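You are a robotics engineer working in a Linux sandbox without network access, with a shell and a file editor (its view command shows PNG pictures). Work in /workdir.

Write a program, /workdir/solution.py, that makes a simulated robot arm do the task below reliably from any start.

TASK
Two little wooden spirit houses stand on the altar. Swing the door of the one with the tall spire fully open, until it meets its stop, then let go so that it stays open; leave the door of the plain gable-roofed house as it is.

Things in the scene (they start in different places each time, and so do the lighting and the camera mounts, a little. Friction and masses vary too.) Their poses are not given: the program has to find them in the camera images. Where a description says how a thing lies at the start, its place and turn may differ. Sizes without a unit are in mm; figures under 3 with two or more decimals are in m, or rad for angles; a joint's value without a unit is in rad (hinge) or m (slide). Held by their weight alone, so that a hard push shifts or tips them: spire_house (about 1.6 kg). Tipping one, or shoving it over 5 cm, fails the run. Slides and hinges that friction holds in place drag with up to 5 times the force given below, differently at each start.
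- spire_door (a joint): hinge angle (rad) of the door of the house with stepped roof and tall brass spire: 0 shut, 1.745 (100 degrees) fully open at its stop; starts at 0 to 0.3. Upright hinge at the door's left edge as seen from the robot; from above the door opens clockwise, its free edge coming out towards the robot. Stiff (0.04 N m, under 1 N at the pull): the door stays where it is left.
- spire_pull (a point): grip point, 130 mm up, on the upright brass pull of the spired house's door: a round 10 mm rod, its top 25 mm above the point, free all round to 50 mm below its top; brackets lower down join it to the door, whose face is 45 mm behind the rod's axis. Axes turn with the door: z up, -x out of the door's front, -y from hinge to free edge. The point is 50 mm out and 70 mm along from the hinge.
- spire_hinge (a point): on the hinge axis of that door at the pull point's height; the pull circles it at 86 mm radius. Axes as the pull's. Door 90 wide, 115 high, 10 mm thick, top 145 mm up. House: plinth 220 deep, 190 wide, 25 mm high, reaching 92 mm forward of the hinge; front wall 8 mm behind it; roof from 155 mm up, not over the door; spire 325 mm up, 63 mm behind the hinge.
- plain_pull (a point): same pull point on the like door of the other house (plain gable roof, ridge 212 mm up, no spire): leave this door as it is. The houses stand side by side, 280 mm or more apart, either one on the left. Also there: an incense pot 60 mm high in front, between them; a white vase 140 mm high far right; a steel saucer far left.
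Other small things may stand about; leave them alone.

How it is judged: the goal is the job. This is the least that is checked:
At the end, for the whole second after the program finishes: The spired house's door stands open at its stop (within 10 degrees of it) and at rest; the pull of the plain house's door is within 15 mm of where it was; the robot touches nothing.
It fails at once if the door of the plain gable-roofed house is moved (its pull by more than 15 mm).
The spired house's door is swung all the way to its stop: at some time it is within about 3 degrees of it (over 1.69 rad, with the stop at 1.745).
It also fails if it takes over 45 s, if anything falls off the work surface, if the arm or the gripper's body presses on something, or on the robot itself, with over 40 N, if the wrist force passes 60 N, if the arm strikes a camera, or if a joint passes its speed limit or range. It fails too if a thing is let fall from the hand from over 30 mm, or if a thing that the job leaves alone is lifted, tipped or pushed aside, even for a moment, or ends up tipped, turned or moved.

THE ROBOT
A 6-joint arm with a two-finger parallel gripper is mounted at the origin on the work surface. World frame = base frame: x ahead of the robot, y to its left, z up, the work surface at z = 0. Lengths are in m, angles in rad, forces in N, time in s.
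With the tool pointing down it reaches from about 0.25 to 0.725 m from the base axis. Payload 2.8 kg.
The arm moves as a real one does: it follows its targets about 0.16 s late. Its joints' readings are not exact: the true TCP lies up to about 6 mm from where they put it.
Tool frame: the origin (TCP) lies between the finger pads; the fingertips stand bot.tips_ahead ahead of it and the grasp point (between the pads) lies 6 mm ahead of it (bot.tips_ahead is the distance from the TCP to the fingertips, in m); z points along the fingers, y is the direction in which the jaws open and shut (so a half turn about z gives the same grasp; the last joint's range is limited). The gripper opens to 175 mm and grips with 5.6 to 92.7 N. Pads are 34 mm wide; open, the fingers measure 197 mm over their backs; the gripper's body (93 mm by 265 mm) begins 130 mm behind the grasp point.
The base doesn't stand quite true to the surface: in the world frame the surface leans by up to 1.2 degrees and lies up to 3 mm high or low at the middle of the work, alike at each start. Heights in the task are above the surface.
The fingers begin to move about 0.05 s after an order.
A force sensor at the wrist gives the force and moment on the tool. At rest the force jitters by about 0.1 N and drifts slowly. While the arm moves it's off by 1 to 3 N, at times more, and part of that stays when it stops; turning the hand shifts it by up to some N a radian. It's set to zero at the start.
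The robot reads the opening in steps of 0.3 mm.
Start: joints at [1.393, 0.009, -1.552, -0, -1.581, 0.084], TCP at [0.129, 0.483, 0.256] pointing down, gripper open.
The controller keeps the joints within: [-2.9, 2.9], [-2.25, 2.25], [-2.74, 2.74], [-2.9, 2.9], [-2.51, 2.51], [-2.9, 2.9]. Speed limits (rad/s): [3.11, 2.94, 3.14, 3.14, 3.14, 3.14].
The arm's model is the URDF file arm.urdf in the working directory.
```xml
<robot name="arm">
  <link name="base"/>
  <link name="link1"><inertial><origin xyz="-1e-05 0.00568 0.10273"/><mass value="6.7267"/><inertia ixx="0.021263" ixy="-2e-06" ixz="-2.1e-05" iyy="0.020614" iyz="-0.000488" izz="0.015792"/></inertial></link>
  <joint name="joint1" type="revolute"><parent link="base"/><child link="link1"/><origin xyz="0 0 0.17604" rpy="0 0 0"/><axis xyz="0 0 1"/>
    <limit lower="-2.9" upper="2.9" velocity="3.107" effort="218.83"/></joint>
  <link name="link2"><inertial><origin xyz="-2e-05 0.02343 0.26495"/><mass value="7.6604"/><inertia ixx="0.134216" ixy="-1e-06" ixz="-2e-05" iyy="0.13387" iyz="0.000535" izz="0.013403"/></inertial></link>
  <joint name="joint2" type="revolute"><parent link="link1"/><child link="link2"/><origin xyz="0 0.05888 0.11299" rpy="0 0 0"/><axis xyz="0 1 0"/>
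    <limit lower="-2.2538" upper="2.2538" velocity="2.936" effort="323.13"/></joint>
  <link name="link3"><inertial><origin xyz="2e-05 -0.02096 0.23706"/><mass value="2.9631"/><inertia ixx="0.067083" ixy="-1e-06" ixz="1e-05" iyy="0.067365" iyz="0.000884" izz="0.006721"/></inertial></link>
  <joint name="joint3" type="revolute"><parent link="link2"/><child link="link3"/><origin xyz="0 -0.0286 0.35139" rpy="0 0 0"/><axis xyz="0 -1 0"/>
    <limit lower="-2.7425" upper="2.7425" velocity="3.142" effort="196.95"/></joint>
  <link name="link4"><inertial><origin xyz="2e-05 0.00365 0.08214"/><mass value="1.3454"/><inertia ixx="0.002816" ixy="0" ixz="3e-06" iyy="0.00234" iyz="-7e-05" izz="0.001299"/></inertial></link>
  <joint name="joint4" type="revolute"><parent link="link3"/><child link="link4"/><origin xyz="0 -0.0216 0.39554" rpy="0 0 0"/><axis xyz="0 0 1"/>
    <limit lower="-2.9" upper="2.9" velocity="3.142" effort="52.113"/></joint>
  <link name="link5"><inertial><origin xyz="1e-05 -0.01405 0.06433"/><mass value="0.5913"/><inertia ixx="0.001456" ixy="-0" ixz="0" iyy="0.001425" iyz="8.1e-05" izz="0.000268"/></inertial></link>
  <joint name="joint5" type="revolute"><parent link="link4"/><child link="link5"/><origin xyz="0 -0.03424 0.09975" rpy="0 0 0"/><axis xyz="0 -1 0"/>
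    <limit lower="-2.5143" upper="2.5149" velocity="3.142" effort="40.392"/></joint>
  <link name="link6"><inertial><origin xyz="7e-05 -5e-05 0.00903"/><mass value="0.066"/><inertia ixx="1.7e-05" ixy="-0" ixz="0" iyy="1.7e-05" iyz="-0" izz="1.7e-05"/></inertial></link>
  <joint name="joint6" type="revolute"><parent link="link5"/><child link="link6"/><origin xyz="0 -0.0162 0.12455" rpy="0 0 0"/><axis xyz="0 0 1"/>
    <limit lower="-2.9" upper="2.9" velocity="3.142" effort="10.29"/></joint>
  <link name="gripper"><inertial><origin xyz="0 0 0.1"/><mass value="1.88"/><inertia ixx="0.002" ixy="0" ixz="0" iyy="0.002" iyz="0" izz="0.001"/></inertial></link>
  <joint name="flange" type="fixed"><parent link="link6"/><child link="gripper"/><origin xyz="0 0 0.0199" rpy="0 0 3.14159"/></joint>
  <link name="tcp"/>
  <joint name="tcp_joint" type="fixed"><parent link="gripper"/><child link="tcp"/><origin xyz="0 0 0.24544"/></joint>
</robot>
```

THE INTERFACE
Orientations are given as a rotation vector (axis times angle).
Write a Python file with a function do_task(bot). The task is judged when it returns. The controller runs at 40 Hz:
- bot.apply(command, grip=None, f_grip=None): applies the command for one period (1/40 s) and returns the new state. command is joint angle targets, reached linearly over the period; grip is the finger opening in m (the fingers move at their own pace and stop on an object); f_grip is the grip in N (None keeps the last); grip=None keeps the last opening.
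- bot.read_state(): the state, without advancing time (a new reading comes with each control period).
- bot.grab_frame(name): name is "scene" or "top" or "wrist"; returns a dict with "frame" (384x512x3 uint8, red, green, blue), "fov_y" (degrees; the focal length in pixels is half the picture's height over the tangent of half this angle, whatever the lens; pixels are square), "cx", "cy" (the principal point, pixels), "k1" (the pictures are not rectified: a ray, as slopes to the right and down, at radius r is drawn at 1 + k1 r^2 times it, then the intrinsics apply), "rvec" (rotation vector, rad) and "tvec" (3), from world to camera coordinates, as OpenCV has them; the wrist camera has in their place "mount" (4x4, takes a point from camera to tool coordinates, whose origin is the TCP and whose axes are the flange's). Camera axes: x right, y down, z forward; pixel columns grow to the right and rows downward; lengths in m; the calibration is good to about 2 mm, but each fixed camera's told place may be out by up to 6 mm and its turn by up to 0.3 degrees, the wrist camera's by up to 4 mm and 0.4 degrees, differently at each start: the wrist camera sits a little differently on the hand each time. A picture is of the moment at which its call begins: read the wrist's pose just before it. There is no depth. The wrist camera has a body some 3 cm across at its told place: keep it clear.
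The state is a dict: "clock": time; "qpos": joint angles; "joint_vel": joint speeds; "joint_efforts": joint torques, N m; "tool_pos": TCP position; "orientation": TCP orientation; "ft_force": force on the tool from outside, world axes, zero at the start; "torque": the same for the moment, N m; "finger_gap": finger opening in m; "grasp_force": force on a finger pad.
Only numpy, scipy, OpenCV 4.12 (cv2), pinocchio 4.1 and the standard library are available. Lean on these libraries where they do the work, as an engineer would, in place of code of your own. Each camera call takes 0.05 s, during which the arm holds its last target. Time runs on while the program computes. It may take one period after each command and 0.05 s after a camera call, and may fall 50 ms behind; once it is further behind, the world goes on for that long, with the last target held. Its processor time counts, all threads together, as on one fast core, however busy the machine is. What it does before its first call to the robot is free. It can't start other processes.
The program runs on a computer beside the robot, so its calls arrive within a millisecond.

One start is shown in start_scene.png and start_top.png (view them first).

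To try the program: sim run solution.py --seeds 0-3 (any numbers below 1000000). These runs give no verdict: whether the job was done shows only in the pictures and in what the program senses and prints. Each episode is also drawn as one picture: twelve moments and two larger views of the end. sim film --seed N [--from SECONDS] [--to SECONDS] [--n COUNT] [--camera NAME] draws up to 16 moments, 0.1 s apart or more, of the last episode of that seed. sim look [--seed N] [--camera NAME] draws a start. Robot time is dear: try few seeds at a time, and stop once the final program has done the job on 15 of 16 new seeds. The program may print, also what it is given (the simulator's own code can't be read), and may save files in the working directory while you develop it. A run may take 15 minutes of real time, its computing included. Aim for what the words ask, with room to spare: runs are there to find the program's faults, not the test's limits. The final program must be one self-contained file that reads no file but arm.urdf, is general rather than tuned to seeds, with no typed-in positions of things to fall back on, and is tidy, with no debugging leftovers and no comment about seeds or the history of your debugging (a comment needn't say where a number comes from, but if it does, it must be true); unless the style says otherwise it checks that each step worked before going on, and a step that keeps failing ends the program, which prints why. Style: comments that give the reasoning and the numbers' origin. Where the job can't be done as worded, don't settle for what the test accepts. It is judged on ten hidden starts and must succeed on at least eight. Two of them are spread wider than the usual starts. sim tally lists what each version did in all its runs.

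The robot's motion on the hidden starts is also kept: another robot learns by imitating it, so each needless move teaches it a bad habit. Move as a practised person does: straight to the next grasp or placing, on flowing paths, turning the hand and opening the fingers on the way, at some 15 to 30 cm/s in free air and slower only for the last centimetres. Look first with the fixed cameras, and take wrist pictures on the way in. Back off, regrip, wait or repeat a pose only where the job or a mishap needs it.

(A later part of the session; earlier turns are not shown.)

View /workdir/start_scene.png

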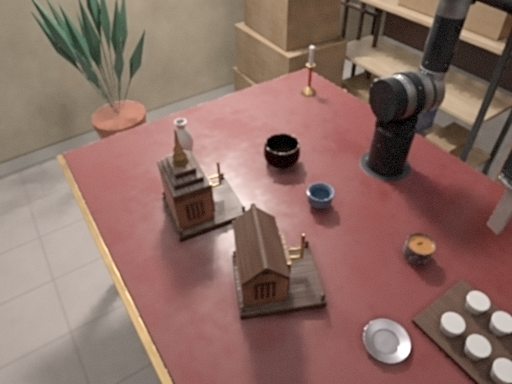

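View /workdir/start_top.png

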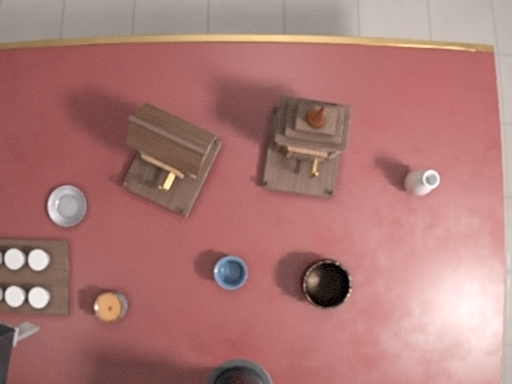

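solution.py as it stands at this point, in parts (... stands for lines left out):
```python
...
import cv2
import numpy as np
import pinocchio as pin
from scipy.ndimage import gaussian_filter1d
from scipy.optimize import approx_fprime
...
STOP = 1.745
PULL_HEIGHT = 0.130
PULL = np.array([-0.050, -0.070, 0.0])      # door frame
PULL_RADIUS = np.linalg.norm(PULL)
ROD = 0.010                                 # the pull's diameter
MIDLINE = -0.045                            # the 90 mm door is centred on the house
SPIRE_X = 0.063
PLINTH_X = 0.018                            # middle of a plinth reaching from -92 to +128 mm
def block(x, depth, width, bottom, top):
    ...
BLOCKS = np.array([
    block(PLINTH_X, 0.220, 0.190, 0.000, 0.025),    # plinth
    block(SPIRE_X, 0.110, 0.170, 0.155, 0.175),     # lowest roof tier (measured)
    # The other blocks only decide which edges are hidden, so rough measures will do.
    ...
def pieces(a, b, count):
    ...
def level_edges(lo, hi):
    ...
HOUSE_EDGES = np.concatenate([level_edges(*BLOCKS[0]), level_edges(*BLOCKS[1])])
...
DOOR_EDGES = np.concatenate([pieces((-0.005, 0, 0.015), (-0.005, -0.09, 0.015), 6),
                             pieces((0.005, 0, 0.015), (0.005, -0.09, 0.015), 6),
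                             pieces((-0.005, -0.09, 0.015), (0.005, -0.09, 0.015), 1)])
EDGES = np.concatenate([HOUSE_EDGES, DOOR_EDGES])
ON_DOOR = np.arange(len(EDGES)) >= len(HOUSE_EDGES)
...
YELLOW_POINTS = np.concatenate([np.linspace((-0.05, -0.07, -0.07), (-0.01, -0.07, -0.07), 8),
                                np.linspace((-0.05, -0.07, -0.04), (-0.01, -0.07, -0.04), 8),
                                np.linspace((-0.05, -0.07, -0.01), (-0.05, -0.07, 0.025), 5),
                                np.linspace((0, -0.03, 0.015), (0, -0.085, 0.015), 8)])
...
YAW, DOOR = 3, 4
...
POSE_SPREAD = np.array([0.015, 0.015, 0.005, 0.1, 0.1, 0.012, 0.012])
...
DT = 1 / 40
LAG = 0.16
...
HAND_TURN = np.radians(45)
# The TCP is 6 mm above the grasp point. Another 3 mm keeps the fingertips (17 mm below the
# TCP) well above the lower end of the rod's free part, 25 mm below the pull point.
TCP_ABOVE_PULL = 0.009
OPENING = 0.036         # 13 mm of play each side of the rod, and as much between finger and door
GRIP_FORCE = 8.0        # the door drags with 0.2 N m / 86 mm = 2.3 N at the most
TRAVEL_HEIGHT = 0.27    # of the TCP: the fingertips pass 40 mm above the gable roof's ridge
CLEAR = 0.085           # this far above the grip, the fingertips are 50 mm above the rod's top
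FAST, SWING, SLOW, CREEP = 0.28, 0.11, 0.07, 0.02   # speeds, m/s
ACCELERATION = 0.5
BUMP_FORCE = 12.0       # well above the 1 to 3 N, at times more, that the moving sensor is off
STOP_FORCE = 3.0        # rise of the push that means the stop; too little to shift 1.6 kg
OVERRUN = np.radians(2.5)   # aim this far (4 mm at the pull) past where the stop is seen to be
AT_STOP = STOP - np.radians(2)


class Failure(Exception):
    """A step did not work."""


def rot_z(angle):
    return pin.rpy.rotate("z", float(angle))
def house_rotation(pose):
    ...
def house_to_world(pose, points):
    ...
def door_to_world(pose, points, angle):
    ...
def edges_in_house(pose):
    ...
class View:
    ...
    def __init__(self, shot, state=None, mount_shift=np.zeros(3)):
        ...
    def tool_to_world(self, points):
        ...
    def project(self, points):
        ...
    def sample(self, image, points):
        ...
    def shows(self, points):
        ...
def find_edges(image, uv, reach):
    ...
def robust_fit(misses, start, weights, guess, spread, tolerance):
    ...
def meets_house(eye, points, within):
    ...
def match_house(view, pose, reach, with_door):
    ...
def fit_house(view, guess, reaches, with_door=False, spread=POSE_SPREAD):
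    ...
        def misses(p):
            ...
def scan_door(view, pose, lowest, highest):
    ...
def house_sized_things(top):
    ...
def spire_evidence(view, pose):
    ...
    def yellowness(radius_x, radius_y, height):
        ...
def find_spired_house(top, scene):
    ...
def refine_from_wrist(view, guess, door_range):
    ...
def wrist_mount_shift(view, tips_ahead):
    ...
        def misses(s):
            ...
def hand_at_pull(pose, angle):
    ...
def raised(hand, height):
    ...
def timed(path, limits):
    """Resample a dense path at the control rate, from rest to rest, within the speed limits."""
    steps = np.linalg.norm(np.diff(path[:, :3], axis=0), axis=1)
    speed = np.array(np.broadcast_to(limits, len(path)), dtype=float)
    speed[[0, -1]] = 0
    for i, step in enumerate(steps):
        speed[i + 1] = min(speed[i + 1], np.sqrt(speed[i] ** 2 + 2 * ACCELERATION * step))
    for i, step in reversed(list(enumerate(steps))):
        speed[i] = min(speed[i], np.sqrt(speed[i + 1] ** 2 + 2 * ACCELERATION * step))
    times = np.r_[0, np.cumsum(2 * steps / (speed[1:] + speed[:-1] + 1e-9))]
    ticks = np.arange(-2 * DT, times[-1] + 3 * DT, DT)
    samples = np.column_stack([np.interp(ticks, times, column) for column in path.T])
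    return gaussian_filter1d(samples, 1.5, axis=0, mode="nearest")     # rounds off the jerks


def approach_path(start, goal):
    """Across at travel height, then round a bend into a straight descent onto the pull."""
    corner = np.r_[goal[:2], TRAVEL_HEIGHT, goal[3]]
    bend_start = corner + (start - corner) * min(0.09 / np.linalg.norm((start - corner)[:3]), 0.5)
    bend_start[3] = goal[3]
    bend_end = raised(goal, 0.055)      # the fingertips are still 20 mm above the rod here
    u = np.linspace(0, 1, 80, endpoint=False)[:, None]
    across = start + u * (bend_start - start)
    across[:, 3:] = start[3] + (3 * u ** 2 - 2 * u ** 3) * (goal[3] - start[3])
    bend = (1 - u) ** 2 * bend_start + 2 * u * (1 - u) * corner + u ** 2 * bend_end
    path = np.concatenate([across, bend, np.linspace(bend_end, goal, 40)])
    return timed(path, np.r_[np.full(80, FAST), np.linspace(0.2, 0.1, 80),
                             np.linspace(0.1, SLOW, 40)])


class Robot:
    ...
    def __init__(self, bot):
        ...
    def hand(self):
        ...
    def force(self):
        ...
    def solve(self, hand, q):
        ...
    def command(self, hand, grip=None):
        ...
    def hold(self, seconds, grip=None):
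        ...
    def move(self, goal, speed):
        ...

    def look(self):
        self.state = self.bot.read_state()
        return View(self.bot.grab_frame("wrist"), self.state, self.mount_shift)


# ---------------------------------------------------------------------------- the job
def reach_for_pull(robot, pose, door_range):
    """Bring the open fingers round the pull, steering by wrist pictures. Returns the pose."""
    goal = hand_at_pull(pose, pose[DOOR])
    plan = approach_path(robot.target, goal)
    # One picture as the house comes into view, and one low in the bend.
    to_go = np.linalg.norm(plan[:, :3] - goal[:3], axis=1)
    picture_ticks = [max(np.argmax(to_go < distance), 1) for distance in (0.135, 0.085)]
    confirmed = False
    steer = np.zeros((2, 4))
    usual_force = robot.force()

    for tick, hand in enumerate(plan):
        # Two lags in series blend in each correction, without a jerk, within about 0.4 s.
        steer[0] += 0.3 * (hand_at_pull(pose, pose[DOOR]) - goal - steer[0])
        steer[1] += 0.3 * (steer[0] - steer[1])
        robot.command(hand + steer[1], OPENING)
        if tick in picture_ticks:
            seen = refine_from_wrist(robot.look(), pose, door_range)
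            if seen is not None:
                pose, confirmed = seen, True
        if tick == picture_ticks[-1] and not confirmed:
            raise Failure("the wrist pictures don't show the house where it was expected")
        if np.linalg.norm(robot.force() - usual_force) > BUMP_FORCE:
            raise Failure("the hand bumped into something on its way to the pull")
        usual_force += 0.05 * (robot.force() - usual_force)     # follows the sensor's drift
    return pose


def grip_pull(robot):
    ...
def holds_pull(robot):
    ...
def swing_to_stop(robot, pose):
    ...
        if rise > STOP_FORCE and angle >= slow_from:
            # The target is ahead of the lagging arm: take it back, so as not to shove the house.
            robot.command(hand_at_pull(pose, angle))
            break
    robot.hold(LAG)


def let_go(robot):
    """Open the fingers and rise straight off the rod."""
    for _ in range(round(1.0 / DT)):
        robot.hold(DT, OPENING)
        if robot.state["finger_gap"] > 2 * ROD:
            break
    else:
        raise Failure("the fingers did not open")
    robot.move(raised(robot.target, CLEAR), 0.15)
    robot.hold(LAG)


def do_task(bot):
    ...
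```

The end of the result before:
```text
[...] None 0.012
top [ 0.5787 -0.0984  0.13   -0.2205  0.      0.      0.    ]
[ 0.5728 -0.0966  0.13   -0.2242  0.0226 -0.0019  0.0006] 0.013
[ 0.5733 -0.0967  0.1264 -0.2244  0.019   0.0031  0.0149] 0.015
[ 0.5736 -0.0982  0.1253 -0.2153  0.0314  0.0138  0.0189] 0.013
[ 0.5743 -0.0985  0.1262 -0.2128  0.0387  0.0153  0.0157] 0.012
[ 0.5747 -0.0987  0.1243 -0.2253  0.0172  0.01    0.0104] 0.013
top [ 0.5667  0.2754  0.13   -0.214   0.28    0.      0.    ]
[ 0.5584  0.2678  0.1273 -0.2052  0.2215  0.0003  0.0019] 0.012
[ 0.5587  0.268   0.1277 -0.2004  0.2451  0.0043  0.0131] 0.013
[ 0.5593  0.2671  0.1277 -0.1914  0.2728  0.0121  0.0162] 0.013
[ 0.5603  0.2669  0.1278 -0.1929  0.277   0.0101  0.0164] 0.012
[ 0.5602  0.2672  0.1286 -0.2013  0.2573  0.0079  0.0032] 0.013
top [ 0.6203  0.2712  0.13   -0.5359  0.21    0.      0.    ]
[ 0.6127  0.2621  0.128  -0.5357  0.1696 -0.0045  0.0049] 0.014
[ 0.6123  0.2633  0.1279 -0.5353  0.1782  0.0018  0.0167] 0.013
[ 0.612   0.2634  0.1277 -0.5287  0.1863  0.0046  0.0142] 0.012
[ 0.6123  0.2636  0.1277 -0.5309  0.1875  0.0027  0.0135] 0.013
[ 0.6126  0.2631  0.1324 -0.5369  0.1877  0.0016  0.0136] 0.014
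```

```bash
cd /workdir; python3 - <<'E'
s=open("solution.py").read()
s=s.replace("    steps = np.linalg.norm(np.diff(path[:, :3], axis=0), axis=1)\n","    steps = np.linalg.norm(np.diff(path, axis=0) * [1, 1, 1, 0.04], axis=1)     # 1 rad as 40 mm\n")
s=s.replace('''def approach_path(start, goal):
    """Across at travel height, then round a bend into a straight descent onto the pull."""
    corner = np.r_[goal[:2], TRAVEL_HEIGHT, goal[3]]
    bend_start = corner + (start - corner) * min(0.09 / np.linalg.norm((start - corner)[:3]), 0.5)''','''def approach_path(start, goal, height):
    """Across at the given height, then round a bend into a straight descent onto the pull."""
    corner = np.r_[goal[:2], height, goal[3]]
    bend_start = corner + (start - corner) * 0.09 / max(np.linalg.norm((start - corner)[:3]), 0.18)''')
s=s.replace("def reach_for_pull(robot, pose, door_range):","def reach_for_pull(robot, pose, height):").replace("approach_path(robot.target, goal)","approach_path(robot.target, goal, height)")
s=s.replace("    confirmed = False\n","    door_range = (max(pose[DOOR] - 0.35, 0), min(pose[DOOR] + 0.35, STOP + 0.05))\n    confirmed = False\n")
s=s[:s.index("def let_go(")]+'''def let_go(robot, pose):
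    """Open the fingers and rise straight off the rod."""
    for _ in range(round(1.0 / DT)):
        robot.hold(DT, OPENING)
        if robot.state["finger_gap"] > 2 * ROD:
            break
    else:
        raise Failure("the fingers did not open")
    above = robot.target.copy()
    above[2] = max(above[2], pose[2] + TCP_ABOVE_PULL + CLEAR)
    robot.move(above, LIFT)
    robot.hold(LAG)


def open_door(robot):
    bot = robot.bot
    top, scene, wrist = View(bot.grab_frame("top")), View(bot.grab_frame("scene")), robot.look()
    robot.mount_shift = wrist_mount_shift(wrist, bot.tips_ahead)
    pose = find_spired_house(top, scene)
    height = TRAVEL_HEIGHT
    for _ in range(ATTEMPTS):
        try:
            pose = reach_for_pull(robot, pose, height)
            grip_pull(robot)
            swing_to_stop(robot, pose)
        except Failure as mishap:
            print(f"Letting go to look again: {mishap}.")
        let_go(robot, pose)
        pose = refine_from_wrist(robot.look(), pose, (0, STOP + 0.1))
        if pose is None:
            raise Failure("the wrist camera can't make out the house to check its door")
        if pose[DOOR] > AT_STOP:
            return pose[DOOR]
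        print(f"The door stands at only {pose[DOOR]:.3f} rad.")
        height = robot.target[2]
    raise Failure(f"the door is not at its stop after {ATTEMPTS} attempts")


def do_task(bot):
    try:
        angle = open_door(Robot(bot))
        print(f"Done: the door is seen at {angle:.3f} rad; its stop is at {STOP} rad.")
    except Failure as reason:
        print(f"Giving up: {reason}.")
'''
s=s.replace("FAST, SWING, SLOW, CREEP = 0.28, 0.11, 0.07, 0.02 ","FAST, LIFT, SWING, SLOW, CREEP = 0.28, 0.18, 0.11, 0.07, 0.02 ").replace("AT_STOP = STOP - np.radians(2)\n","AT_STOP = STOP - np.radians(2)\nATTEMPTS = 3\n")
open("solution.py","w").write(s)
E
cat > tail.py <<'E'

import pickle as _pk
_do=do_task; _ref=refine_from_wrist; _LOG={"fit":[],"st":[],"shots":[]}
def refine_from_wrist(v,g,r):
    p=_ref(v,g,r); _LOG["fit"].append((v.state["clock"],g,r,p)); return p
_wms=wrist_mount_shift
def wrist_mount_shift(*a):
    _LOG["shift"]=_wms(*a); return _LOG["shift"]
class _B:
    def __init__(s,b): s.b=b; s.tips_ahead=b.tips_ahead
    def read_state(s): s.s=s.b.read_state(); return s.s
    def apply(s,q,g=None,f=None):
        s.s=s.b.apply(q,g,f); _LOG["st"].append((q,g,s.s)); return s.s
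    def grab_frame(s,n):
        x=s.b.grab_frame(n); _LOG["shots"].append((n,s.s,x)); return x
def do_task(bot):
    b=_B(bot); _do(b); b.grab_frame("top"); b.grab_frame("scene")
    k="%d"%abs(_LOG["shots"][0][2]["tvec"][0]*1e6); print("log",k)
    _pk.dump(_LOG,open("data/log_%s.pkl"%k,"wb"))
E
cat > an.py <<'E'
import pickle,sys,numpy as np,solution as S,pinocchio as pin
np.set_printoptions(precision=4,suppress=True,linewidth=200)
def load(k): return pickle.load(open(f"data/log_{k}.pkl","rb"))
def yaw(s):
    x=pin.exp3(np.array(s["orientation"]))[:,0]; return np.arctan2(x[1],x[0])
if __name__=="__main__":
  for k in sys.argv[2:]:
    L=load(k); print("==",k,"shift",L["shift"]*1000)
    for t,g,r,p in L["fit"]: print("  ",round(t,2),p)
    sc=[S.View(x) for n,_,x in L["shots"] if n=="scene"]; tp=[S.View(x) for n,_,x in L["shots"] if n=="top"]
    p0=S.find_spired_house(tp[0],sc[0]); up=S.POSE_SPREAD*[1,1,.05,2,1,.05,.05]
    a=S.fit_house(sc[0],p0,(6,4,2,2),spread=up)[0]; b=S.fit_house(sc[-1],a,(4,2,2),spread=up)[0]; print("   top",p0[:5],"house moved (scene cam) mm/mrad",((b-a)*1000)[[0,1,3]].round(1))
    T=np.array([s["clock"] for _,_,s in L["st"]]); print("   gaps",[(round(T[i],2),round(d,3)) for i,d in enumerate(np.diff(T)) if d>.03],"t0",T[0],"end",T[-1])
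    if sys.argv[1]=="v":
        P=[f[3] for f in L["fit"][:-1] if f[3] is not None][-1]
        for i,(q,g,s) in enumerate(L["st"]):
            if s["tool_pos"][2]<.2:
                th=P[3]+S.HAND_TURN-yaw(s); R=S.rot_z(P[3]-th); er=R@S.PULL/.086; et=np.cross(er,[0,0,1]); F=np.array(s["ft_force"])
                e=s["tool_pos"]-S.hand_at_pull(P,th)[:3]
                if i%2==0 or th>1.6: print("%.3f th %.3f err r %.1f t %.1f z %.1f  Fr %.1f push %.1f Fz %.1f gap %.1f gf %.1f"%(s["clock"],th,e@er*1e3,e@et*1e3,e[2]*1e3,F@er,-F@et,F[2],s["finger_gap"]*1e3,s["grasp_force"]))
E
cat solution.py tail.py > dev.py; sim run dev.py --seeds 0-1 | tee out; python3 an.py v $(grep -oP 'log \K\d+' out)
```

```text
seed 0: ran (8.82 s)
  peaks (forces smoothed over 0.04 s; joint_speed as a share of its limit): {'wrist_N': 16.65, 'joint_speed': 0.42}
  printed:
    Done: the door is seen at 1.752 rad; its stop is at 1.745 rad.
    log 32497
seed 1: ran (10.62 s)
  peaks (forces smoothed over 0.04 s; joint_speed as a share of its limit): {'wrist_N': 17.46, 'joint_speed': 0.43}
  printed:
    Done: the door is seen at 1.744 rad; its stop is at 1.745 rad.
    log 10783
seed 0 drawn, picture: /workdir/pics/film_22_0.png
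seed 1 drawn, picture: /workdir/pics/film_22_1.png
2 run
== 32497 shift [ 1.396  -0.0771  1.8821]
   2.0 [ 0.5591  0.2675  0.1277 -0.2027  0.2389  0.0058  0.0072]
   2.48 [ 0.5599  0.2671  0.1269 -0.2009  0.2663  0.0114  0.0209]
   7.38 [ 0.5631  0.2671  0.1282 -0.2083  1.7523  0.0111  0.0134]
   top [ 0.567   0.2745  0.13   -0.211   0.29  ] house moved (scene cam) mm/mrad [  2.3   1.2 -21.5]
   gaps [(np.float64(2.0), np.float64(0.075)), (np.float64(2.48), np.float64(0.075))] t0 0.175 end 7.375
2.875 th 0.259 err r 0.4 t 1.2 z 62.2  Fr -2.7 push 6.7 Fz -0.1 gap 36.0 gf 0.0
2.925 th 0.261 err r 0.3 t 0.9 z 57.0  Fr -3.6 push 6.7 Fz -0.4 gap 36.0 gf 0.0
2.975 th 0.263 err r 0.2 t 0.7 z 52.0  Fr -2.8 push 6.2 Fz -0.1 gap 36.0 gf 0.0
3.025 th 0.264 err r 0.1 t 0.6 z 47.1  Fr -2.0 push 6.9 Fz 1.2 gap 36.0 gf 0.0
3.075 th 0.264 err r 0.1 t 0.5 z 42.5  Fr -3.2 push 5.1 Fz 0.6 gap 36.0 gf 0.0
3.125 th 0.265 err r 0.1 t 0.4 z 37.9  Fr -2.7 push 5.9 Fz -0.5 gap 36.0 gf 0.0
3.175 th 0.265 err r 0.0 t 0.3 z 33.4  Fr -2.3 push 6.0 Fz -0.8 gap 36.0 gf 0.0
3.225 th 0.266 err r -0.0 t 0.3 z 29.1  Fr -2.0 push 6.8 Fz 0.4 gap 36.0 gf 0.0
3.275 th 0.266 err r -0.0 t 0.2 z 24.8  Fr -2.8 push 6.1 Fz 0.5 gap 36.0 gf 0.0
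3.325 th 0.266 err r -0.0 t 0.2 z 20.7  Fr -2.9 push 7.2 Fz -0.4 gap 36.0 gf 0.0
3.375 th 0.266 err r -0.0 t 0.1 z 16.7  Fr -1.9 push 6.3 Fz -0.5 gap 36.0 gf 0.0
3.425 th 0.266 err r -0.0 t 0.1 z 12.8  Fr -2.1 push 5.8 Fz 0.3 gap 36.0 gf 0.0
3.475 th 0.266 err r 0.0 t 0.1 z 9.1  Fr -2.7 push 5.7 Fz -0.7 gap 36.0 gf 0.0
3.525 th 0.266 err r 0.1 t 0.1 z 5.9  Fr -3.1 push 6.1 Fz -1.2 gap 36.0 gf 0.0
3.575 th 0.266 err r 0.3 t 0.0 z 3.4  Fr -2.5 push 6.3 Fz -0.8 gap 36.0 gf 0.0
3.625 th 0.266 err r 0.3 t 0.0 z 1.7  Fr -2.1 push 6.1 Fz -1.4 gap 36.0 gf 0.0
3.675 th 0.266 err r 0.2 t 0.0 z 0.8  Fr -2.2 push 5.9 Fz -0.6 gap 36.0 gf 0.0
3.725 th 0.266 err r 0.1 t 0.0 z 0.5  Fr -2.2 push 5.8 Fz -0.4 gap 34.3 gf 0.0
3.775 th 0.266 err r -0.1 t 0.0 z 0.4  Fr -2.6 push 6.0 Fz -0.1 gap 25.9 gf 0.0
3.825 th 0.266 err r -0.2 t 0.0 z 0.4  Fr -2.5 push 6.1 Fz -0.2 gap 14.4 gf 0.0
3.875 th 0.266 err r -0.2 t 0.1 z 0.3  Fr -2.3 push 5.0 Fz 0.7 gap 9.7 gf 8.0
3.925 th 0.266 err r -0.2 t 0.1 z 0.3  Fr -2.4 push 4.8 Fz 0.9 gap 9.7 gf 8.0
3.975 th 0.267 err r -0.2 t -0.0 z 0.3  Fr -2.5 push 4.9 Fz 1.3 gap 9.7 gf 8.0
4.025 th 0.270 err r -0.2 t -0.3 z 0.3  Fr -2.8 push 4.2 Fz 1.7 gap 9.7 gf 8.0
4.075 th 0.279 err r -0.2 t -1.0 z 0.3  Fr -2.6 push 4.7 Fz 2.9 gap 9.7 gf 8.0
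4.125 th 0.295 err r -0.2 t -2.1 z 0.2  Fr -2.4 push 8.6 Fz 2.6 gap 9.7 gf 8.0
4.175 th 0.321 err r -0.3 t -3.0 z 0.2  Fr -3.3 push 9.0 Fz 3.4 gap 9.7 gf 8.0
4.225 th 0.356 err r -0.4 t -3.5 z 0.1  Fr -4.1 push 9.4 Fz 6.0 gap 9.7 gf 8.0
4.275 th 0.399 err r -0.3 t -3.8 z -0.0  Fr -4.4 push 8.8 Fz 12.9 gap 9.7 gf 8.0
4.325 th 0.448 err r -0.5 t -3.8 z -0.0  Fr -1.8 push 8.2 Fz 11.7 gap 9.7 gf 8.0
4.375 th 0.501 err r -0.6 t -3.6 z -0.0  Fr 1.7 push 7.2 Fz 13.4 gap 9.7 gf 8.0
4.425 th 0.556 err r -0.7 t -3.5 z -0.1  Fr 2.8 push 8.9 Fz 14.2 gap 9.7 gf 8.0
4.475 th 0.612 err r -0.7 t -3.3 z -0.1  Fr 0.9 push 8.0 Fz 12.9 gap 9.7 gf 8.0
4.525 th 0.669 err r -0.8 t -3.2 z -0.1  Fr 0.7 push 8.1 Fz 13.6 gap 9.7 gf 8.0
4.575 th 0.726 err r -0.9 t -3.1 z -0.1  Fr 1.6 push 9.0 Fz 13.7 gap 9.7 gf 8.0
4.625 th 0.783 err r -0.9 t -3.0 z -0.1  Fr 0.4 push 10.3 Fz 14.0 gap 9.7 gf 8.0
4.675 th 0.841 err r -1.0 t -2.9 z -0.1  Fr 1.7 push 11.2 Fz 14.6 gap 9.7 gf 8.0
4.725 th 0.899 err r -1.3 t -2.7 z -0.1  Fr -0.3 push 9.4 Fz 13.4 gap 9.7 gf 8.0
4.775 th 0.957 err r -1.5 t -2.4 z -0.1  Fr 0.1 push 10.8 Fz 13.6 gap 9.7 gf 8.0
4.825 th 1.014 err r -1.7 t -2.3 z -0.1  Fr -1.2 push 9.4 Fz 12.1 gap 9.7 gf 8.0
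4.875 th 1.072 err r -1.8 t -2.1 z -0.1  Fr -2.0 push 10.4 Fz 12.0 gap 9.7 gf 8.0
4.925 th 1.130 err r -1.9 t -1.9 z -0.1  Fr -2.0 push 8.9 Fz 13.7 gap 9.7 gf 8.0
4.975 th 1.188 err r -2.0 t -1.8 z -0.1  Fr -2.8 push 9.9 Fz 12.4 gap 9.7 gf 8.0
5.025 th 1.246 err r -2.1 t -1.5 z -0.1  Fr -3.3 push 9.0 Fz 11.7 gap 9.7 gf 8.0
5.075 th 1.304 err r -2.2 t -1.3 z -0.1  Fr -3.4 push 9.8 Fz 10.2 gap 9.7 gf 8.0
5.125 th 1.362 err r -2.2 t -1.1 z -0.1  Fr -1.6 push 10.3 Fz 10.6 gap 9.7 gf 8.1
5.175 th 1.419 err r -2.3 t -0.9 z -0.1  Fr -4.8 push 10.8 Fz 10.4 gap 9.7 gf 8.1
5.225 th 1.475 err r -2.3 t -0.6 z -0.1  Fr -6.1 push 8.4 Fz 11.9 gap 9.7 gf 8.1
5.275 th 1.527 err r -2.2 t -0.2 z -0.1  Fr -5.1 push 8.6 Fz 11.6 gap 9.7 gf 8.1
5.325 th 1.572 err r -2.2 t 0.3 z -0.1  Fr -3.9 push 7.6 Fz 12.0 gap 9.7 gf 8.0
5.375 th 1.609 err r -2.1 t 0.7 z -0.2  Fr -4.0 push 7.0 Fz 14.7 gap 9.7 gf 8.1
5.400 th 1.623 err r -2.0 t 0.8 z -0.2  Fr -3.6 push 7.2 Fz 13.3 gap 9.7 gf 8.1
5.425 th 1.636 err r -2.0 t 0.9 z -0.2  Fr -4.5 push 7.3 Fz 14.0 gap 9.7 gf 8.1
5.450 th 1.647 err r -2.0 t 0.9 z -0.2  Fr -4.8 push 7.4 Fz 14.5 gap 9.7 gf 8.1
5.475 th 1.657 err r -1.9 t 0.9 z -0.2  Fr -4.9 push 7.3 Fz 14.0 gap 9.7 gf 8.1
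5.500 th 1.666 err r -1.9 t 0.9 z -0.1  Fr -5.1 push 8.0 Fz 13.4 gap 9.7 gf 8.1
5.525 th 1.674 err r -1.9 t 0.8 z -0.1  Fr -5.3 push 7.5 Fz 13.6 gap 9.7 gf 8.1
5.550 th 1.681 err r -1.9 t 0.7 z -0.1  Fr -4.7 push 7.0 Fz 13.5 gap 9.7 gf 8.1
5.575 th 1.688 err r -1.9 t 0.7 z -0.1  Fr -4.8 push 7.4 Fz 12.6 gap 9.7 gf 8.1
5.600 th 1.695 err r -1.9 t 0.7 z -0.1  Fr -4.8 push 7.3 Fz 12.2 gap 9.7 gf 8.1
5.625 th 1.701 err r -1.8 t 0.6 z -0.1  Fr -4.8 push 7.3 Fz 11.7 gap 9.7 gf 8.1
5.650 th 1.707 err r -1.8 t 0.6 z -0.1  Fr -5.1 push 7.5 Fz 12.0 gap 9.7 gf 8.1
5.675 th 1.712 err r -1.8 t 0.6 z -0.1  Fr -6.0 push 6.6 Fz 11.9 gap 9.7 gf 8.1
5.700 th 1.718 err r -1.8 t 0.6 z -0.1  Fr -6.1 push 7.2 Fz 11.6 gap 9.7 gf 8.1
5.725 th 1.723 err r -1.8 t 0.6 z -0.1  Fr -7.1 push 6.8 Fz 11.8 gap 9.7 gf 8.1
5.750 th 1.729 err r -1.7 t 0.6 z -0.1  Fr -7.0 push 7.0 Fz 11.5 gap 9.7 gf 8.1
5.775 th 1.734 err r -1.7 t 0.6 z -0.1  Fr -7.3 push 7.2 Fz 11.3 gap 9.7 gf 8.1
5.800 th 1.739 err r -1.7 t 0.6 z -0.1  Fr -7.5 push 6.6 Fz 11.2 gap 9.7 gf 8.1
5.825 th 1.745 err r -1.7 t 0.6 z -0.1  Fr -8.3 push 6.9 Fz 11.2 gap 9.7 gf 8.1
5.850 th 1.750 err r -1.6 t 0.6 z -0.1  Fr -8.6 push 6.6 Fz 10.8 gap 9.7 gf 8.1
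5.875 th 1.755 err r -1.6 t 0.7 z -0.1  Fr -9.5 push 6.6 Fz 11.4 gap 9.7 gf 8.1
5.900 th 1.760 err r -1.6 t 0.7 z -0.1  Fr -10.4 push 7.1 Fz 11.7 gap 9.7 gf 8.1
5.925 th 1.765 err r -1.6 t 0.7 z -0.1  Fr -10.6 push 6.2 Fz 12.0 gap 9.7 gf 8.1
5.950 th 1.769 err r -1.5 t 0.7 z -0.1  Fr -11.3 push 5.9 Fz 11.6 gap 9.7 gf 8.1
5.975 th 1.773 err r -1.5 t 0.8 z -0.1  Fr -11.8 push 6.4 Fz 11.9 gap 9.7 gf 8.1
6.000 th 1.777 err r -1.5 t 0.8 z -0.1  Fr -11.8 push 5.6 Fz 12.0 gap 9.7 gf 8.1
6.025 th 1.780 err r -1.4 t 0.8 z -0.1  Fr -12.0 push 6.1 Fz 12.1 gap 9.7 gf 8.1
6.050 th 1.782 err r -1.4 t 0.8 z -0.1  Fr -12.7 push 6.3 Fz 11.9 gap 9.7 gf 8.1
6.075 th 1.784 err r -1.4 t 0.8 z -0.1  Fr -12.8 push 6.1 Fz 11.9 gap 9.7 gf 8.1
6.100 th 1.786 err r -1.4 t 0.8 z -0.1  Fr -13.1 push 5.9 Fz 11.8 gap 9.7 gf 8.1
6.125 th 1.787 err r -1.4 t 0.8 z -0.1  Fr -13.3 push 6.8 Fz 11.8 gap 9.7 gf 8.1
6.150 th 1.788 err r -1.4 t 0.7 z -0.1  Fr -13.5 push 6.7 Fz 11.9 gap 9.7 gf 8.1
6.175 th 1.789 err r -1.4 t 0.6 z -0.1  Fr -13.5 push 6.9 Fz 12.0 gap 9.7 gf 8.1
6.200 th 1.789 err r -1.4 t 0.6 z -0.1  Fr -13.5 push 6.8 Fz 11.8 gap 9.7 gf 8.1
6.225 th 1.790 err r -1.3 t 0.5 z -0.4  Fr -11.7 push 6.2 Fz -1.2 gap 11.8 gf 0.0
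6.250 th 1.790 err r -1.4 t 0.5 z -0.5  Fr -12.4 push 4.4 Fz 0.8 gap 15.1 gf 0.0
6.275 th 1.790 err r -1.4 t 0.3 z -0.7  Fr -11.6 push 5.8 Fz -0.7 gap 20.2 gf 0.0
6.300 th 1.790 err r -1.4 t 0.3 z -0.9  Fr -12.1 push 5.5 Fz 0.1 gap 25.5 gf 0.0
6.325 th 1.790 err r -1.4 t 0.2 z -1.1  Fr -12.1 push 5.8 Fz 0.1 gap 29.9 gf 0.0
6.350 th 1.790 err r -1.4 t 0.2 z -1.2  Fr -11.8 push 5.0 Fz 0.1 gap 32.3 gf 0.0
6.375 th 1.790 err r -1.4 t 0.0 z -1.3  Fr -12.2 push 4.7 Fz -0.5 gap 33.9 gf 0.0
6.400 th 1.790 err r -1.4 t -0.2 z -1.4  Fr -12.0 push 5.3 Fz -0.5 gap 34.6 gf 0.0
6.425 th 1.791 err r -1.4 t -0.4 z -1.3  Fr -12.0 push 5.7 Fz -0.8 gap 35.3 gf 0.0
6.450 th 1.791 err r -1.5 t -0.5 z -1.2  Fr -11.9 push 5.3 Fz -0.4 gap 35.6 gf 0.0
6.475 th 1.791 err r -1.5 t -0.5 z -0.9  Fr -11.7 push 5.4 Fz -0.2 gap 35.6 gf 0.0
6.500 th 1.791 err r -1.5 t -0.6 z -0.5  Fr -11.8 push 5.8 Fz -0.6 gap 36.0 gf 0.0
6.525 th 1.791 err r -1.5 t -0.6 z -0.0  Fr -12.3 push 5.9 Fz -0.7 gap 36.0 gf 0.0
6.550 th 1.791 err r -1.5 t -0.6 z 0.6  Fr -12.4 push 6.1 Fz -0.8 gap 36.0 gf 0.0
6.575 th 1.790 err r -1.4 t -0.7 z 1.4  Fr -12.0 push 5.8 Fz -0.8 gap 36.0 gf 0.0
6.600 th 1.790 err r -1.4 t -0.8 z 2.4  Fr -12.4 push 5.7 Fz -0.9 gap 36.0 gf 0.0
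6.625 th 1.790 err r -1.3 t -0.9 z 3.5  Fr -11.8 push 5.5 Fz -1.0 gap 36.0 gf 0.0
6.650 th 1.790 err r -1.2 t -1.0 z 5.0  Fr -12.6 push 4.7 Fz -1.6 gap 36.0 gf 0.0
6.675 th 1.790 err r -1.1 t -1.0 z 6.9  Fr -12.3 push 5.1 Fz -1.2 gap 36.0 gf 0.0
6.700 th 1.790 err r -1.0 t -1.0 z 9.3  Fr -13.0 push 3.9 Fz -0.7 gap 36.0 gf 0.0
6.725 th 1.790 err r -0.9 t -1.0 z 12.0  Fr -12.6 push 4.8 Fz -0.9 gap 36.0 gf 0.0
6.750 th 1.789 err r -0.8 t -0.9 z 15.2  Fr -12.5 push 5.4 Fz -1.2 gap 36.0 gf 0.0
6.775 th 1.789 err r -0.7 t -0.8 z 18.8  Fr -12.2 push 5.8 Fz -1.5 gap 36.0 gf 0.0
6.800 th 1.789 err r -0.6 t -0.6 z 22.7  Fr -12.3 push 5.9 Fz -1.5 gap 36.0 gf 0.0
6.825 th 1.789 err r -0.5 t -0.4 z 26.9  Fr -13.1 push 4.5 Fz -0.6 gap 36.0 gf 0.0
6.850 th 1.789 err r -0.4 t -0.2 z 31.3  Fr -13.0 push 4.2 Fz 0.9 gap 36.0 gf 0.0
6.875 th 1.789 err r -0.3 t -0.0 z 35.8  Fr -12.8 push 4.7 Fz 1.3 gap 36.0 gf 0.0
6.900 th 1.789 err r -0.3 t 0.2 z 40.2  Fr -11.7 push 5.9 Fz 2.1 gap 36.0 gf 0.0
6.925 th 1.789 err r -0.2 t 0.3 z 44.6  Fr -11.0 push 6.1 Fz 1.5 gap 36.0 gf 0.0
6.950 th 1.789 err r -0.2 t 0.5 z 48.9  Fr -11.8 push 5.6 Fz 1.1 gap 36.0 gf 0.0
6.975 th 1.789 err r -0.2 t 0.6 z 53.1  Fr -12.1 push 5.0 Fz 1.2 gap 36.0 gf 0.0
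7.000 th 1.789 err r -0.2 t 0.7 z 57.0  Fr -12.0 push 5.1 Fz 1.1 gap 36.0 gf 0.0
7.025 th 1.789 err r -0.2 t 0.8 z 60.7  Fr -12.7 push 5.4 Fz 0.9 gap 36.0 gf 0.0
== 10783 shift [0.7822 3.5019 1.6723]
   3.52 [ 0.6074 -0.2207  0.1228 -0.0379 -0.0037  0.0002  0.0092]
   4.03 [ 0.6075 -0.2213  0.1228 -0.0309  0.0093  0.0112  0.0181]
   9.18 [ 0.6072 -0.221   0.1227 -0.0307  1.7442  0.0118  0.0163]
   top [ 0.6061 -0.2069  0.13   -0.0286  0.    ] house moved (scene cam) mm/mrad [ -0.4  -1.2 -20.8]
   gaps [(np.float64(3.52), np.float64(0.075)), (np.float64(4.03), np.float64(0.075))] t0 0.175 end 9.175
4.425 th 0.007 err r -0.8 t 0.4 z 62.4  Fr 3.0 push -0.6 Fz 1.0 gap 36.0 gf 0.0
4.475 th 0.008 err r -0.5 t 0.4 z 56.9  Fr 2.0 push -1.3 Fz 0.2 gap 36.0 gf 0.0
4.525 th 0.008 err r -0.4 t 0.3 z 51.7  Fr 0.7 push -0.4 Fz 0.3 gap 36.0 gf 0.0
4.575 th 0.008 err r -0.3 t 0.2 z 46.7  Fr 1.6 push -0.5 Fz 0.9 gap 36.0 gf 0.0
4.625 th 0.008 err r -0.3 t 0.2 z 42.0  Fr 1.3 push -0.2 Fz 0.2 gap 36.0 gf 0.0
4.675 th 0.008 err r -0.2 t 0.2 z 37.4  Fr 2.6 push -0.4 Fz -0.5 gap 36.0 gf 0.0
4.725 th 0.008 err r -0.2 t 0.1 z 32.9  Fr 2.0 push -0.9 Fz 0.7 gap 36.0 gf 0.0
4.775 th 0.008 err r -0.2 t 0.1 z 28.5  Fr 2.2 push -0.9 Fz 0.3 gap 36.0 gf 0.0
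4.825 th 0.008 err r -0.2 t 0.1 z 24.3  Fr 1.6 push -1.5 Fz -0.4 gap 36.0 gf 0.0
4.875 th 0.009 err r -0.1 t 0.0 z 20.1  Fr 1.7 push -1.0 Fz 0.4 gap 36.0 gf 0.0
4.925 th 0.009 err r -0.1 t 0.0 z 16.1  Fr 2.2 push -1.7 Fz -0.7 gap 36.0 gf 0.0
4.975 th 0.009 err r -0.1 t 0.0 z 12.2  Fr 2.6 push -1.3 Fz 0.6 gap 36.0 gf 0.0
5.025 th 0.009 err r -0.1 t 0.1 z 8.6  Fr 2.5 push -1.2 Fz -0.1 gap 36.0 gf 0.0
5.075 th 0.009 err r -0.0 t 0.2 z 5.4  Fr 2.2 push -2.0 Fz -0.6 gap 36.0 gf 0.0
5.125 th 0.009 err r 0.0 t 0.3 z 3.0  Fr 2.0 push -1.0 Fz -0.1 gap 36.0 gf 0.0
5.175 th 0.009 err r 0.0 t 0.3 z 1.5  Fr 2.3 push -1.4 Fz -0.3 gap 36.0 gf 0.0
5.225 th 0.009 err r 0.0 t 0.2 z 0.7  Fr 1.6 push -1.6 Fz -0.2 gap 36.0 gf 0.0
5.275 th 0.009 err r -0.0 t 0.1 z 0.5  Fr 1.8 push -1.3 Fz -0.0 gap 34.3 gf 0.0
5.325 th 0.009 err r -0.1 t -0.1 z 0.4  Fr 2.1 push -1.6 Fz 0.3 gap 25.9 gf 0.0
5.375 th 0.009 err r -0.1 t -0.1 z 0.3  Fr 2.0 push -1.5 Fz -0.1 gap 14.4 gf 0.0
5.425 th 0.009 err r -0.0 t -0.2 z 0.3  Fr 2.9 push -0.9 Fz 0.8 gap 9.7 gf 8.0
5.475 th 0.009 err r -0.0 t -0.2 z 0.3  Fr 2.3 push -1.0 Fz 1.3 gap 9.7 gf 8.0
5.525 th 0.010 err r -0.0 t -0.3 z 0.3  Fr 2.3 push -0.9 Fz 3.0 gap 9.7 gf 8.0
5.575 th 0.013 err r 0.0 t -0.5 z 0.2  Fr 2.5 push -0.3 Fz 8.6 gap 9.7 gf 8.0
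5.625 th 0.020 err r 0.1 t -1.1 z -0.1  Fr 2.3 push -0.6 Fz 16.9 gap 9.7 gf 8.0
5.675 th 0.036 err r 0.1 t -1.8 z -0.1  Fr -1.1 push 0.2 Fz 16.3 gap 9.7 gf 8.0
5.725 th 0.061 err r 0.3 t -2.6 z -0.3  Fr -6.4 push -0.1 Fz 14.0 gap 9.7 gf 8.1
5.775 th 0.096 err r 0.5 t -3.3 z -0.4  Fr -6.9 push -0.4 Fz 14.8 gap 9.7 gf 8.1
5.825 th 0.140 err r 0.5 t -3.4 z -0.5  Fr -5.7 push -0.8 Fz 13.5 gap 9.7 gf 8.0
5.875 th 0.189 err r 0.5 t -3.4 z -0.4  Fr -5.1 push -0.5 Fz 12.8 gap 9.7 gf 8.0
5.925 th 0.242 err r 0.4 t -3.3 z -0.4  Fr -3.7 push -1.8 Fz 9.9 gap 9.7 gf 8.0
5.975 th 0.297 err r 0.3 t -3.2 z -0.4  Fr -1.2 push -1.3 Fz 10.1 gap 9.7 gf 8.0
6.025 th 0.354 err r 0.3 t -3.1 z -0.4  Fr -2.2 push -0.3 Fz 10.5 gap 9.7 gf 8.0
6.075 th 0.411 err r 0.2 t -3.1 z -0.4  Fr -1.0 push 0.9 Fz 11.4 gap 9.7 gf 8.0
6.125 th 0.469 err r 0.2 t -3.1 z -0.4  Fr -0.8 push -1.5 Fz 9.7 gap 9.7 gf 8.0
6.175 th 0.527 err r 0.1 t -3.1 z -0.4  Fr 1.1 push -0.8 Fz 10.0 gap 9.7 gf 8.0
6.225 th 0.585 err r 0.1 t -3.2 z -0.4  Fr 1.6 push -2.4 Fz 10.4 gap 9.7 gf 8.0
6.275 th 0.643 err r 0.1 t -3.2 z -0.4  Fr 2.5 push -0.8 Fz 10.5 gap 9.7 gf 8.0
6.325 th 0.701 err r 0.0 t -3.2 z -0.5  Fr 4.4 push -0.4 Fz 8.5 gap 9.7 gf 8.0
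6.375 th 0.759 err r -0.0 t -3.2 z -0.5  Fr 5.2 push -1.6 Fz 9.5 gap 9.7 gf 8.0
6.425 th 0.817 err r -0.0 t -3.2 z -0.5  Fr 3.4 push -1.2 Fz 10.4 gap 9.7 gf 8.0
6.475 th 0.875 err r -0.1 t -3.2 z -0.5  Fr 5.0 push 0.5 Fz 9.0 gap 9.7 gf 8.0
6.525 th 0.933 err r -0.1 t -3.2 z -0.5  Fr 5.8 push 0.6 Fz 10.4 gap 9.7 gf 8.0
6.575 th 0.991 err r -0.1 t -3.2 z -0.5  Fr 8.3 push -0.2 Fz 11.4 gap 9.7 gf 8.0
6.625 th 1.049 err r -0.1 t -3.2 z -0.5  Fr 6.9 push 0.6 Fz 9.9 gap 9.7 gf 8.0
6.675 th 1.107 err r -0.2 t -3.2 z -0.6  Fr 9.0 push 2.1 Fz 10.8 gap 9.7 gf 8.0
6.725 th 1.165 err r -0.2 t -3.2 z -0.6  Fr 9.4 push 2.8 Fz 12.1 gap 9.7 gf 8.0
6.775 th 1.223 err r -0.2 t -3.2 z -0.6  Fr 12.4 push 1.1 Fz 10.8 gap 9.7 gf 8.0
6.825 th 1.281 err r -0.3 t -3.2 z -0.6  Fr 13.9 push 1.8 Fz 11.9 gap 9.7 gf 8.0
6.875 th 1.339 err r -0.3 t -3.3 z -0.6  Fr 11.5 push 1.8 Fz 13.2 gap 9.7 gf 8.0
6.925 th 1.396 err r -0.2 t -3.3 z -0.6  Fr 9.1 push 2.2 Fz 8.9 gap 9.7 gf 8.0
6.975 th 1.453 err r -0.2 t -3.3 z -0.5  Fr 8.2 push 1.9 Fz 5.4 gap 9.7 gf 8.0
7.025 th 1.508 err r -0.3 t -3.2 z -0.6  Fr 8.7 push 2.5 Fz 6.5 gap 9.7 gf 8.0
7.075 th 1.556 err r -0.3 t -3.0 z -0.6  Fr 13.3 push 2.0 Fz 11.5 gap 9.7 gf 8.0
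7.125 th 1.596 err r -0.3 t -2.7 z -0.6  Fr 15.2 push 1.9 Fz 12.5 gap 9.7 gf 8.0
7.150 th 1.613 err r -0.3 t -2.5 z -0.6  Fr 15.3 push 1.4 Fz 11.6 gap 9.7 gf 8.0
7.175 th 1.628 err r -0.3 t -2.4 z -0.6  Fr 14.9 push 2.8 Fz 11.1 gap 9.7 gf 8.1
7.200 th 1.640 err r -0.3 t -2.3 z -0.6  Fr 14.7 push 3.0 Fz 11.1 gap 9.7 gf 8.1
7.225 th 1.651 err r -0.3 t -2.3 z -0.6  Fr 13.5 push 3.6 Fz 10.5 gap 9.7 gf 8.1
7.250 th 1.661 err r -0.3 t -2.3 z -0.6  Fr 13.7 push 3.4 Fz 11.3 gap 9.7 gf 8.1
7.275 th 1.670 err r -0.4 t -2.4 z -0.6  Fr 13.0 push 3.7 Fz 11.0 gap 9.7 gf 8.1
7.300 th 1.678 err r -0.4 t -2.4 z -0.6  Fr 13.3 push 4.0 Fz 10.9 gap 9.7 gf 8.1
7.325 th 1.685 err r -0.4 t -2.5 z -0.6  Fr 13.8 push 4.1 Fz 11.6 gap 9.7 gf 8.1
7.350 th 1.692 err r -0.4 t -2.6 z -0.6  Fr 14.2 push 4.4 Fz 11.6 gap 9.7 gf 8.1
7.375 th 1.699 err r -0.4 t -2.7 z -0.6  Fr 14.1 push 4.0 Fz 11.4 gap 9.7 gf 8.1
7.400 th 1.705 err r -0.4 t -2.7 z -0.6  Fr 13.8 push 3.9 Fz 11.2 gap 9.7 gf 8.1
7.425 th 1.711 err r -0.4 t -2.8 z -0.6  Fr 14.3 push 3.7 Fz 11.2 gap 9.7 gf 8.1
7.450 th 1.717 err r -0.4 t -2.8 z -0.6  Fr 14.2 push 3.3 Fz 11.8 gap 9.7 gf 8.1
7.475 th 1.722 err r -0.4 t -2.8 z -0.6  Fr 14.2 push 3.5 Fz 12.0 gap 9.7 gf 8.1
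7.500 th 1.728 err r -0.4 t -2.9 z -0.6  Fr 14.2 push 3.8 Fz 11.9 gap 9.7 gf 8.1
7.525 th 1.733 err r -0.4 t -2.9 z -0.6  Fr 14.6 push 4.2 Fz 11.0 gap 9.7 gf 8.1
7.550 th 1.739 err r -0.4 t -2.9 z -0.6  Fr 14.4 push 4.3 Fz 11.2 gap 9.7 gf 8.1
7.575 th 1.744 err r -0.4 t -2.9 z -0.6  Fr 14.7 push 4.0 Fz 11.2 gap 9.7 gf 8.1
7.600 th 1.749 err r -0.4 t -2.9 z -0.6  Fr 14.7 push 3.6 Fz 11.0 gap 9.7 gf 8.1
7.625 th 1.755 err r -0.4 t -2.9 z -0.6  Fr 15.0 push 4.1 Fz 11.0 gap 9.7 gf 8.1
7.650 th 1.760 err r -0.4 t -2.9 z -0.6  Fr 14.4 push 4.2 Fz 11.5 gap 9.7 gf 8.1
7.675 th 1.764 err r -0.4 t -2.9 z -0.6  Fr 14.1 push 4.1 Fz 11.4 gap 9.7 gf 8.1
7.700 th 1.769 err r -0.4 t -2.9 z -0.6  Fr 14.7 push 4.0 Fz 11.8 gap 9.7 gf 8.1
7.725 th 1.773 err r -0.4 t -2.8 z -0.6  Fr 14.6 push 3.6 Fz 11.9 gap 9.7 gf 8.1
7.750 th 1.777 err r -0.4 t -2.8 z -0.6  Fr 14.5 push 4.3 Fz 12.4 gap 9.7 gf 8.1
7.775 th 1.780 err r -0.4 t -2.8 z -0.6  Fr 14.8 push 3.8 Fz 11.8 gap 9.7 gf 8.1
7.800 th 1.783 err r -0.4 t -2.7 z -0.7  Fr 15.5 push 4.0 Fz 12.7 gap 9.7 gf 8.1
7.825 th 1.785 err r -0.4 t -2.7 z -0.7  Fr 15.4 push 4.3 Fz 12.5 gap 9.7 gf 8.0
7.850 th 1.787 err r -0.4 t -2.8 z -0.7  Fr 13.8 push 6.8 Fz 11.7 gap 9.7 gf 8.1
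7.875 th 1.788 err r -0.4 t -3.0 z -0.7  Fr 13.0 push 7.4 Fz 11.9 gap 9.7 gf 8.1
7.900 th 1.789 err r -0.4 t -3.1 z -0.7  Fr 12.7 push 7.8 Fz 12.0 gap 9.7 gf 8.1
7.925 th 1.790 err r -0.4 t -3.1 z -0.7  Fr 12.8 push 8.0 Fz 12.1 gap 9.7 gf 8.1
7.950 th 1.791 err r -0.4 t -3.2 z -0.7  Fr 12.7 push 7.7 Fz 12.0 gap 9.7 gf 8.1
7.975 th 1.791 err r -0.4 t -3.2 z -0.7  Fr 12.7 push 7.7 Fz 12.0 gap 9.7 gf 8.1
8.000 th 1.792 err r -0.5 t -3.2 z -0.8  Fr 7.5 push 1.6 Fz 0.1 gap 11.4 gf 0.0
8.025 th 1.792 err r -0.5 t -3.2 z -0.9  Fr 7.0 push 2.4 Fz 0.5 gap 15.1 gf 0.0
8.050 th 1.792 err r -0.4 t -3.3 z -1.1  Fr 8.9 push 3.1 Fz -0.4 gap 19.8 gf 0.0
8.075 th 1.793 err r -0.3 t -3.2 z -1.2  Fr 8.6 push 3.1 Fz 0.5 gap 25.2 gf 0.0
8.100 th 1.792 err r -0.2 t -3.2 z -1.4  Fr 8.4 push 3.4 Fz -0.0 gap 29.6 gf 0.0
8.125 th 1.792 err r -0.2 t -3.0 z -1.4  Fr 7.8 push 2.7 Fz 0.1 gap 32.3 gf 0.0
8.150 th 1.792 err r -0.1 t -2.8 z -1.4  Fr 7.9 push 2.8 Fz -0.0 gap 33.9 gf 0.0
8.175 th 1.792 err r -0.1 t -2.5 z -1.3  Fr 8.1 push 2.8 Fz 0.2 gap 34.6 gf 0.0
8.200 th 1.791 err r -0.1 t -2.2 z -1.2  Fr 8.6 push 2.4 Fz -0.4 gap 35.3 gf 0.0
8.225 th 1.791 err r -0.2 t -1.9 z -1.0  Fr 8.5 push 2.9 Fz -0.3 gap 35.6 gf 0.0
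8.250 th 1.791 err r -0.3 t -1.6 z -0.8  Fr 8.8 push 3.2 Fz -0.2 gap 35.6 gf 0.0
8.275 th 1.790 err r -0.4 t -1.2 z -0.5  Fr 8.7 push 3.3 Fz -0.0 gap 36.0 gf 0.0
8.300 th 1.790 err r -0.6 t -0.8 z -0.1  Fr 9.0 push 3.0 Fz 0.3 gap 36.0 gf 0.0
8.325 th 1.790 err r -0.8 t -0.4 z 0.3  Fr 8.2 push 2.6 Fz -0.4 gap 36.0 gf 0.0
8.350 th 1.790 err r -0.8 t -0.3 z 0.9  Fr 8.1 push 2.8 Fz -0.5 gap 36.0 gf 0.0
8.375 th 1.789 err r -0.7 t -0.2 z 1.6  Fr 8.0 push 2.8 Fz 0.4 gap 36.0 gf 0.0
8.400 th 1.789 err r -0.4 t -0.3 z 2.5  Fr 7.8 push 2.4 Fz -0.5 gap 36.0 gf 0.0
8.425 th 1.789 err r -0.2 t -0.3 z 3.7  Fr 8.1 push 2.7 Fz -1.1 gap 36.0 gf 0.0
8.450 th 1.789 err r 0.1 t -0.4 z 5.2  Fr 7.8 push 2.1 Fz -1.8 gap 36.0 gf 0.0
8.475 th 1.789 err r 0.2 t -0.5 z 7.1  Fr 8.1 push 2.3 Fz -2.5 gap 36.0 gf 0.0
8.500 th 1.789 err r 0.3 t -0.5 z 9.5  Fr 8.1 push 2.7 Fz -2.0 gap 36.0 gf 0.0
8.525 th 1.789 err r 0.3 t -0.4 z 12.3  Fr 8.5 push 3.1 Fz -1.9 gap 36.0 gf 0.0
8.550 th 1.789 err r 0.3 t -0.4 z 15.5  Fr 9.1 push 2.6 Fz -1.3 gap 36.0 gf 0.0
8.575 th 1.789 err r 0.3 t -0.3 z 19.1  Fr 8.0 push 1.8 Fz -1.8 gap 36.0 gf 0.0
8.600 th 1.789 err r 0.2 t -0.2 z 23.0  Fr 9.9 push 2.4 Fz -1.9 gap 36.0 gf 0.0
8.625 th 1.789 err r 0.1 t -0.1 z 27.2  Fr 8.8 push 1.6 Fz -1.0 gap 36.0 gf 0.0
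8.650 th 1.789 err r -0.1 t 0.0 z 31.5  Fr 8.8 push 3.0 Fz -0.4 gap 36.0 gf 0.0
8.675 th 1.789 err r -0.2 t 0.1 z 35.9  Fr 8.4 push 3.3 Fz -1.7 gap 36.0 gf 0.0
8.700 th 1.789 err r -0.3 t 0.3 z 40.4  Fr 7.8 push 2.7 Fz -1.0 gap 36.0 gf 0.0
8.725 th 1.789 err r -0.5 t 0.4 z 44.7  Fr 7.8 push 2.8 Fz -0.4 gap 36.0 gf 0.0
8.750 th 1.789 err r -0.6 t 0.5 z 49.0  Fr 7.6 push 2.3 Fz 0.4 gap 36.0 gf 0.0
8.775 th 1.789 err r -0.7 t 0.6 z 53.1  Fr 7.6 push 2.6 Fz 0.4 gap 36.0 gf 0.0
8.800 th 1.789 err r -0.7 t 0.6 z 57.0  Fr 7.2 push 2.9 Fz 0.4 gap 36.0 gf 0.0
8.825 th 1.789 err r -0.8 t 0.6 z 60.7  Fr 6.8 push 3.1 Fz 0.5 gap 36.0 gf 0.0
8.850 th 1.789 err r -0.8 t 0.6 z 64.1  Fr 7.1 push 3.1 Fz 1.0 gap 36.0 gf 0.0
```

View /workdir/pics/film_22_0.png

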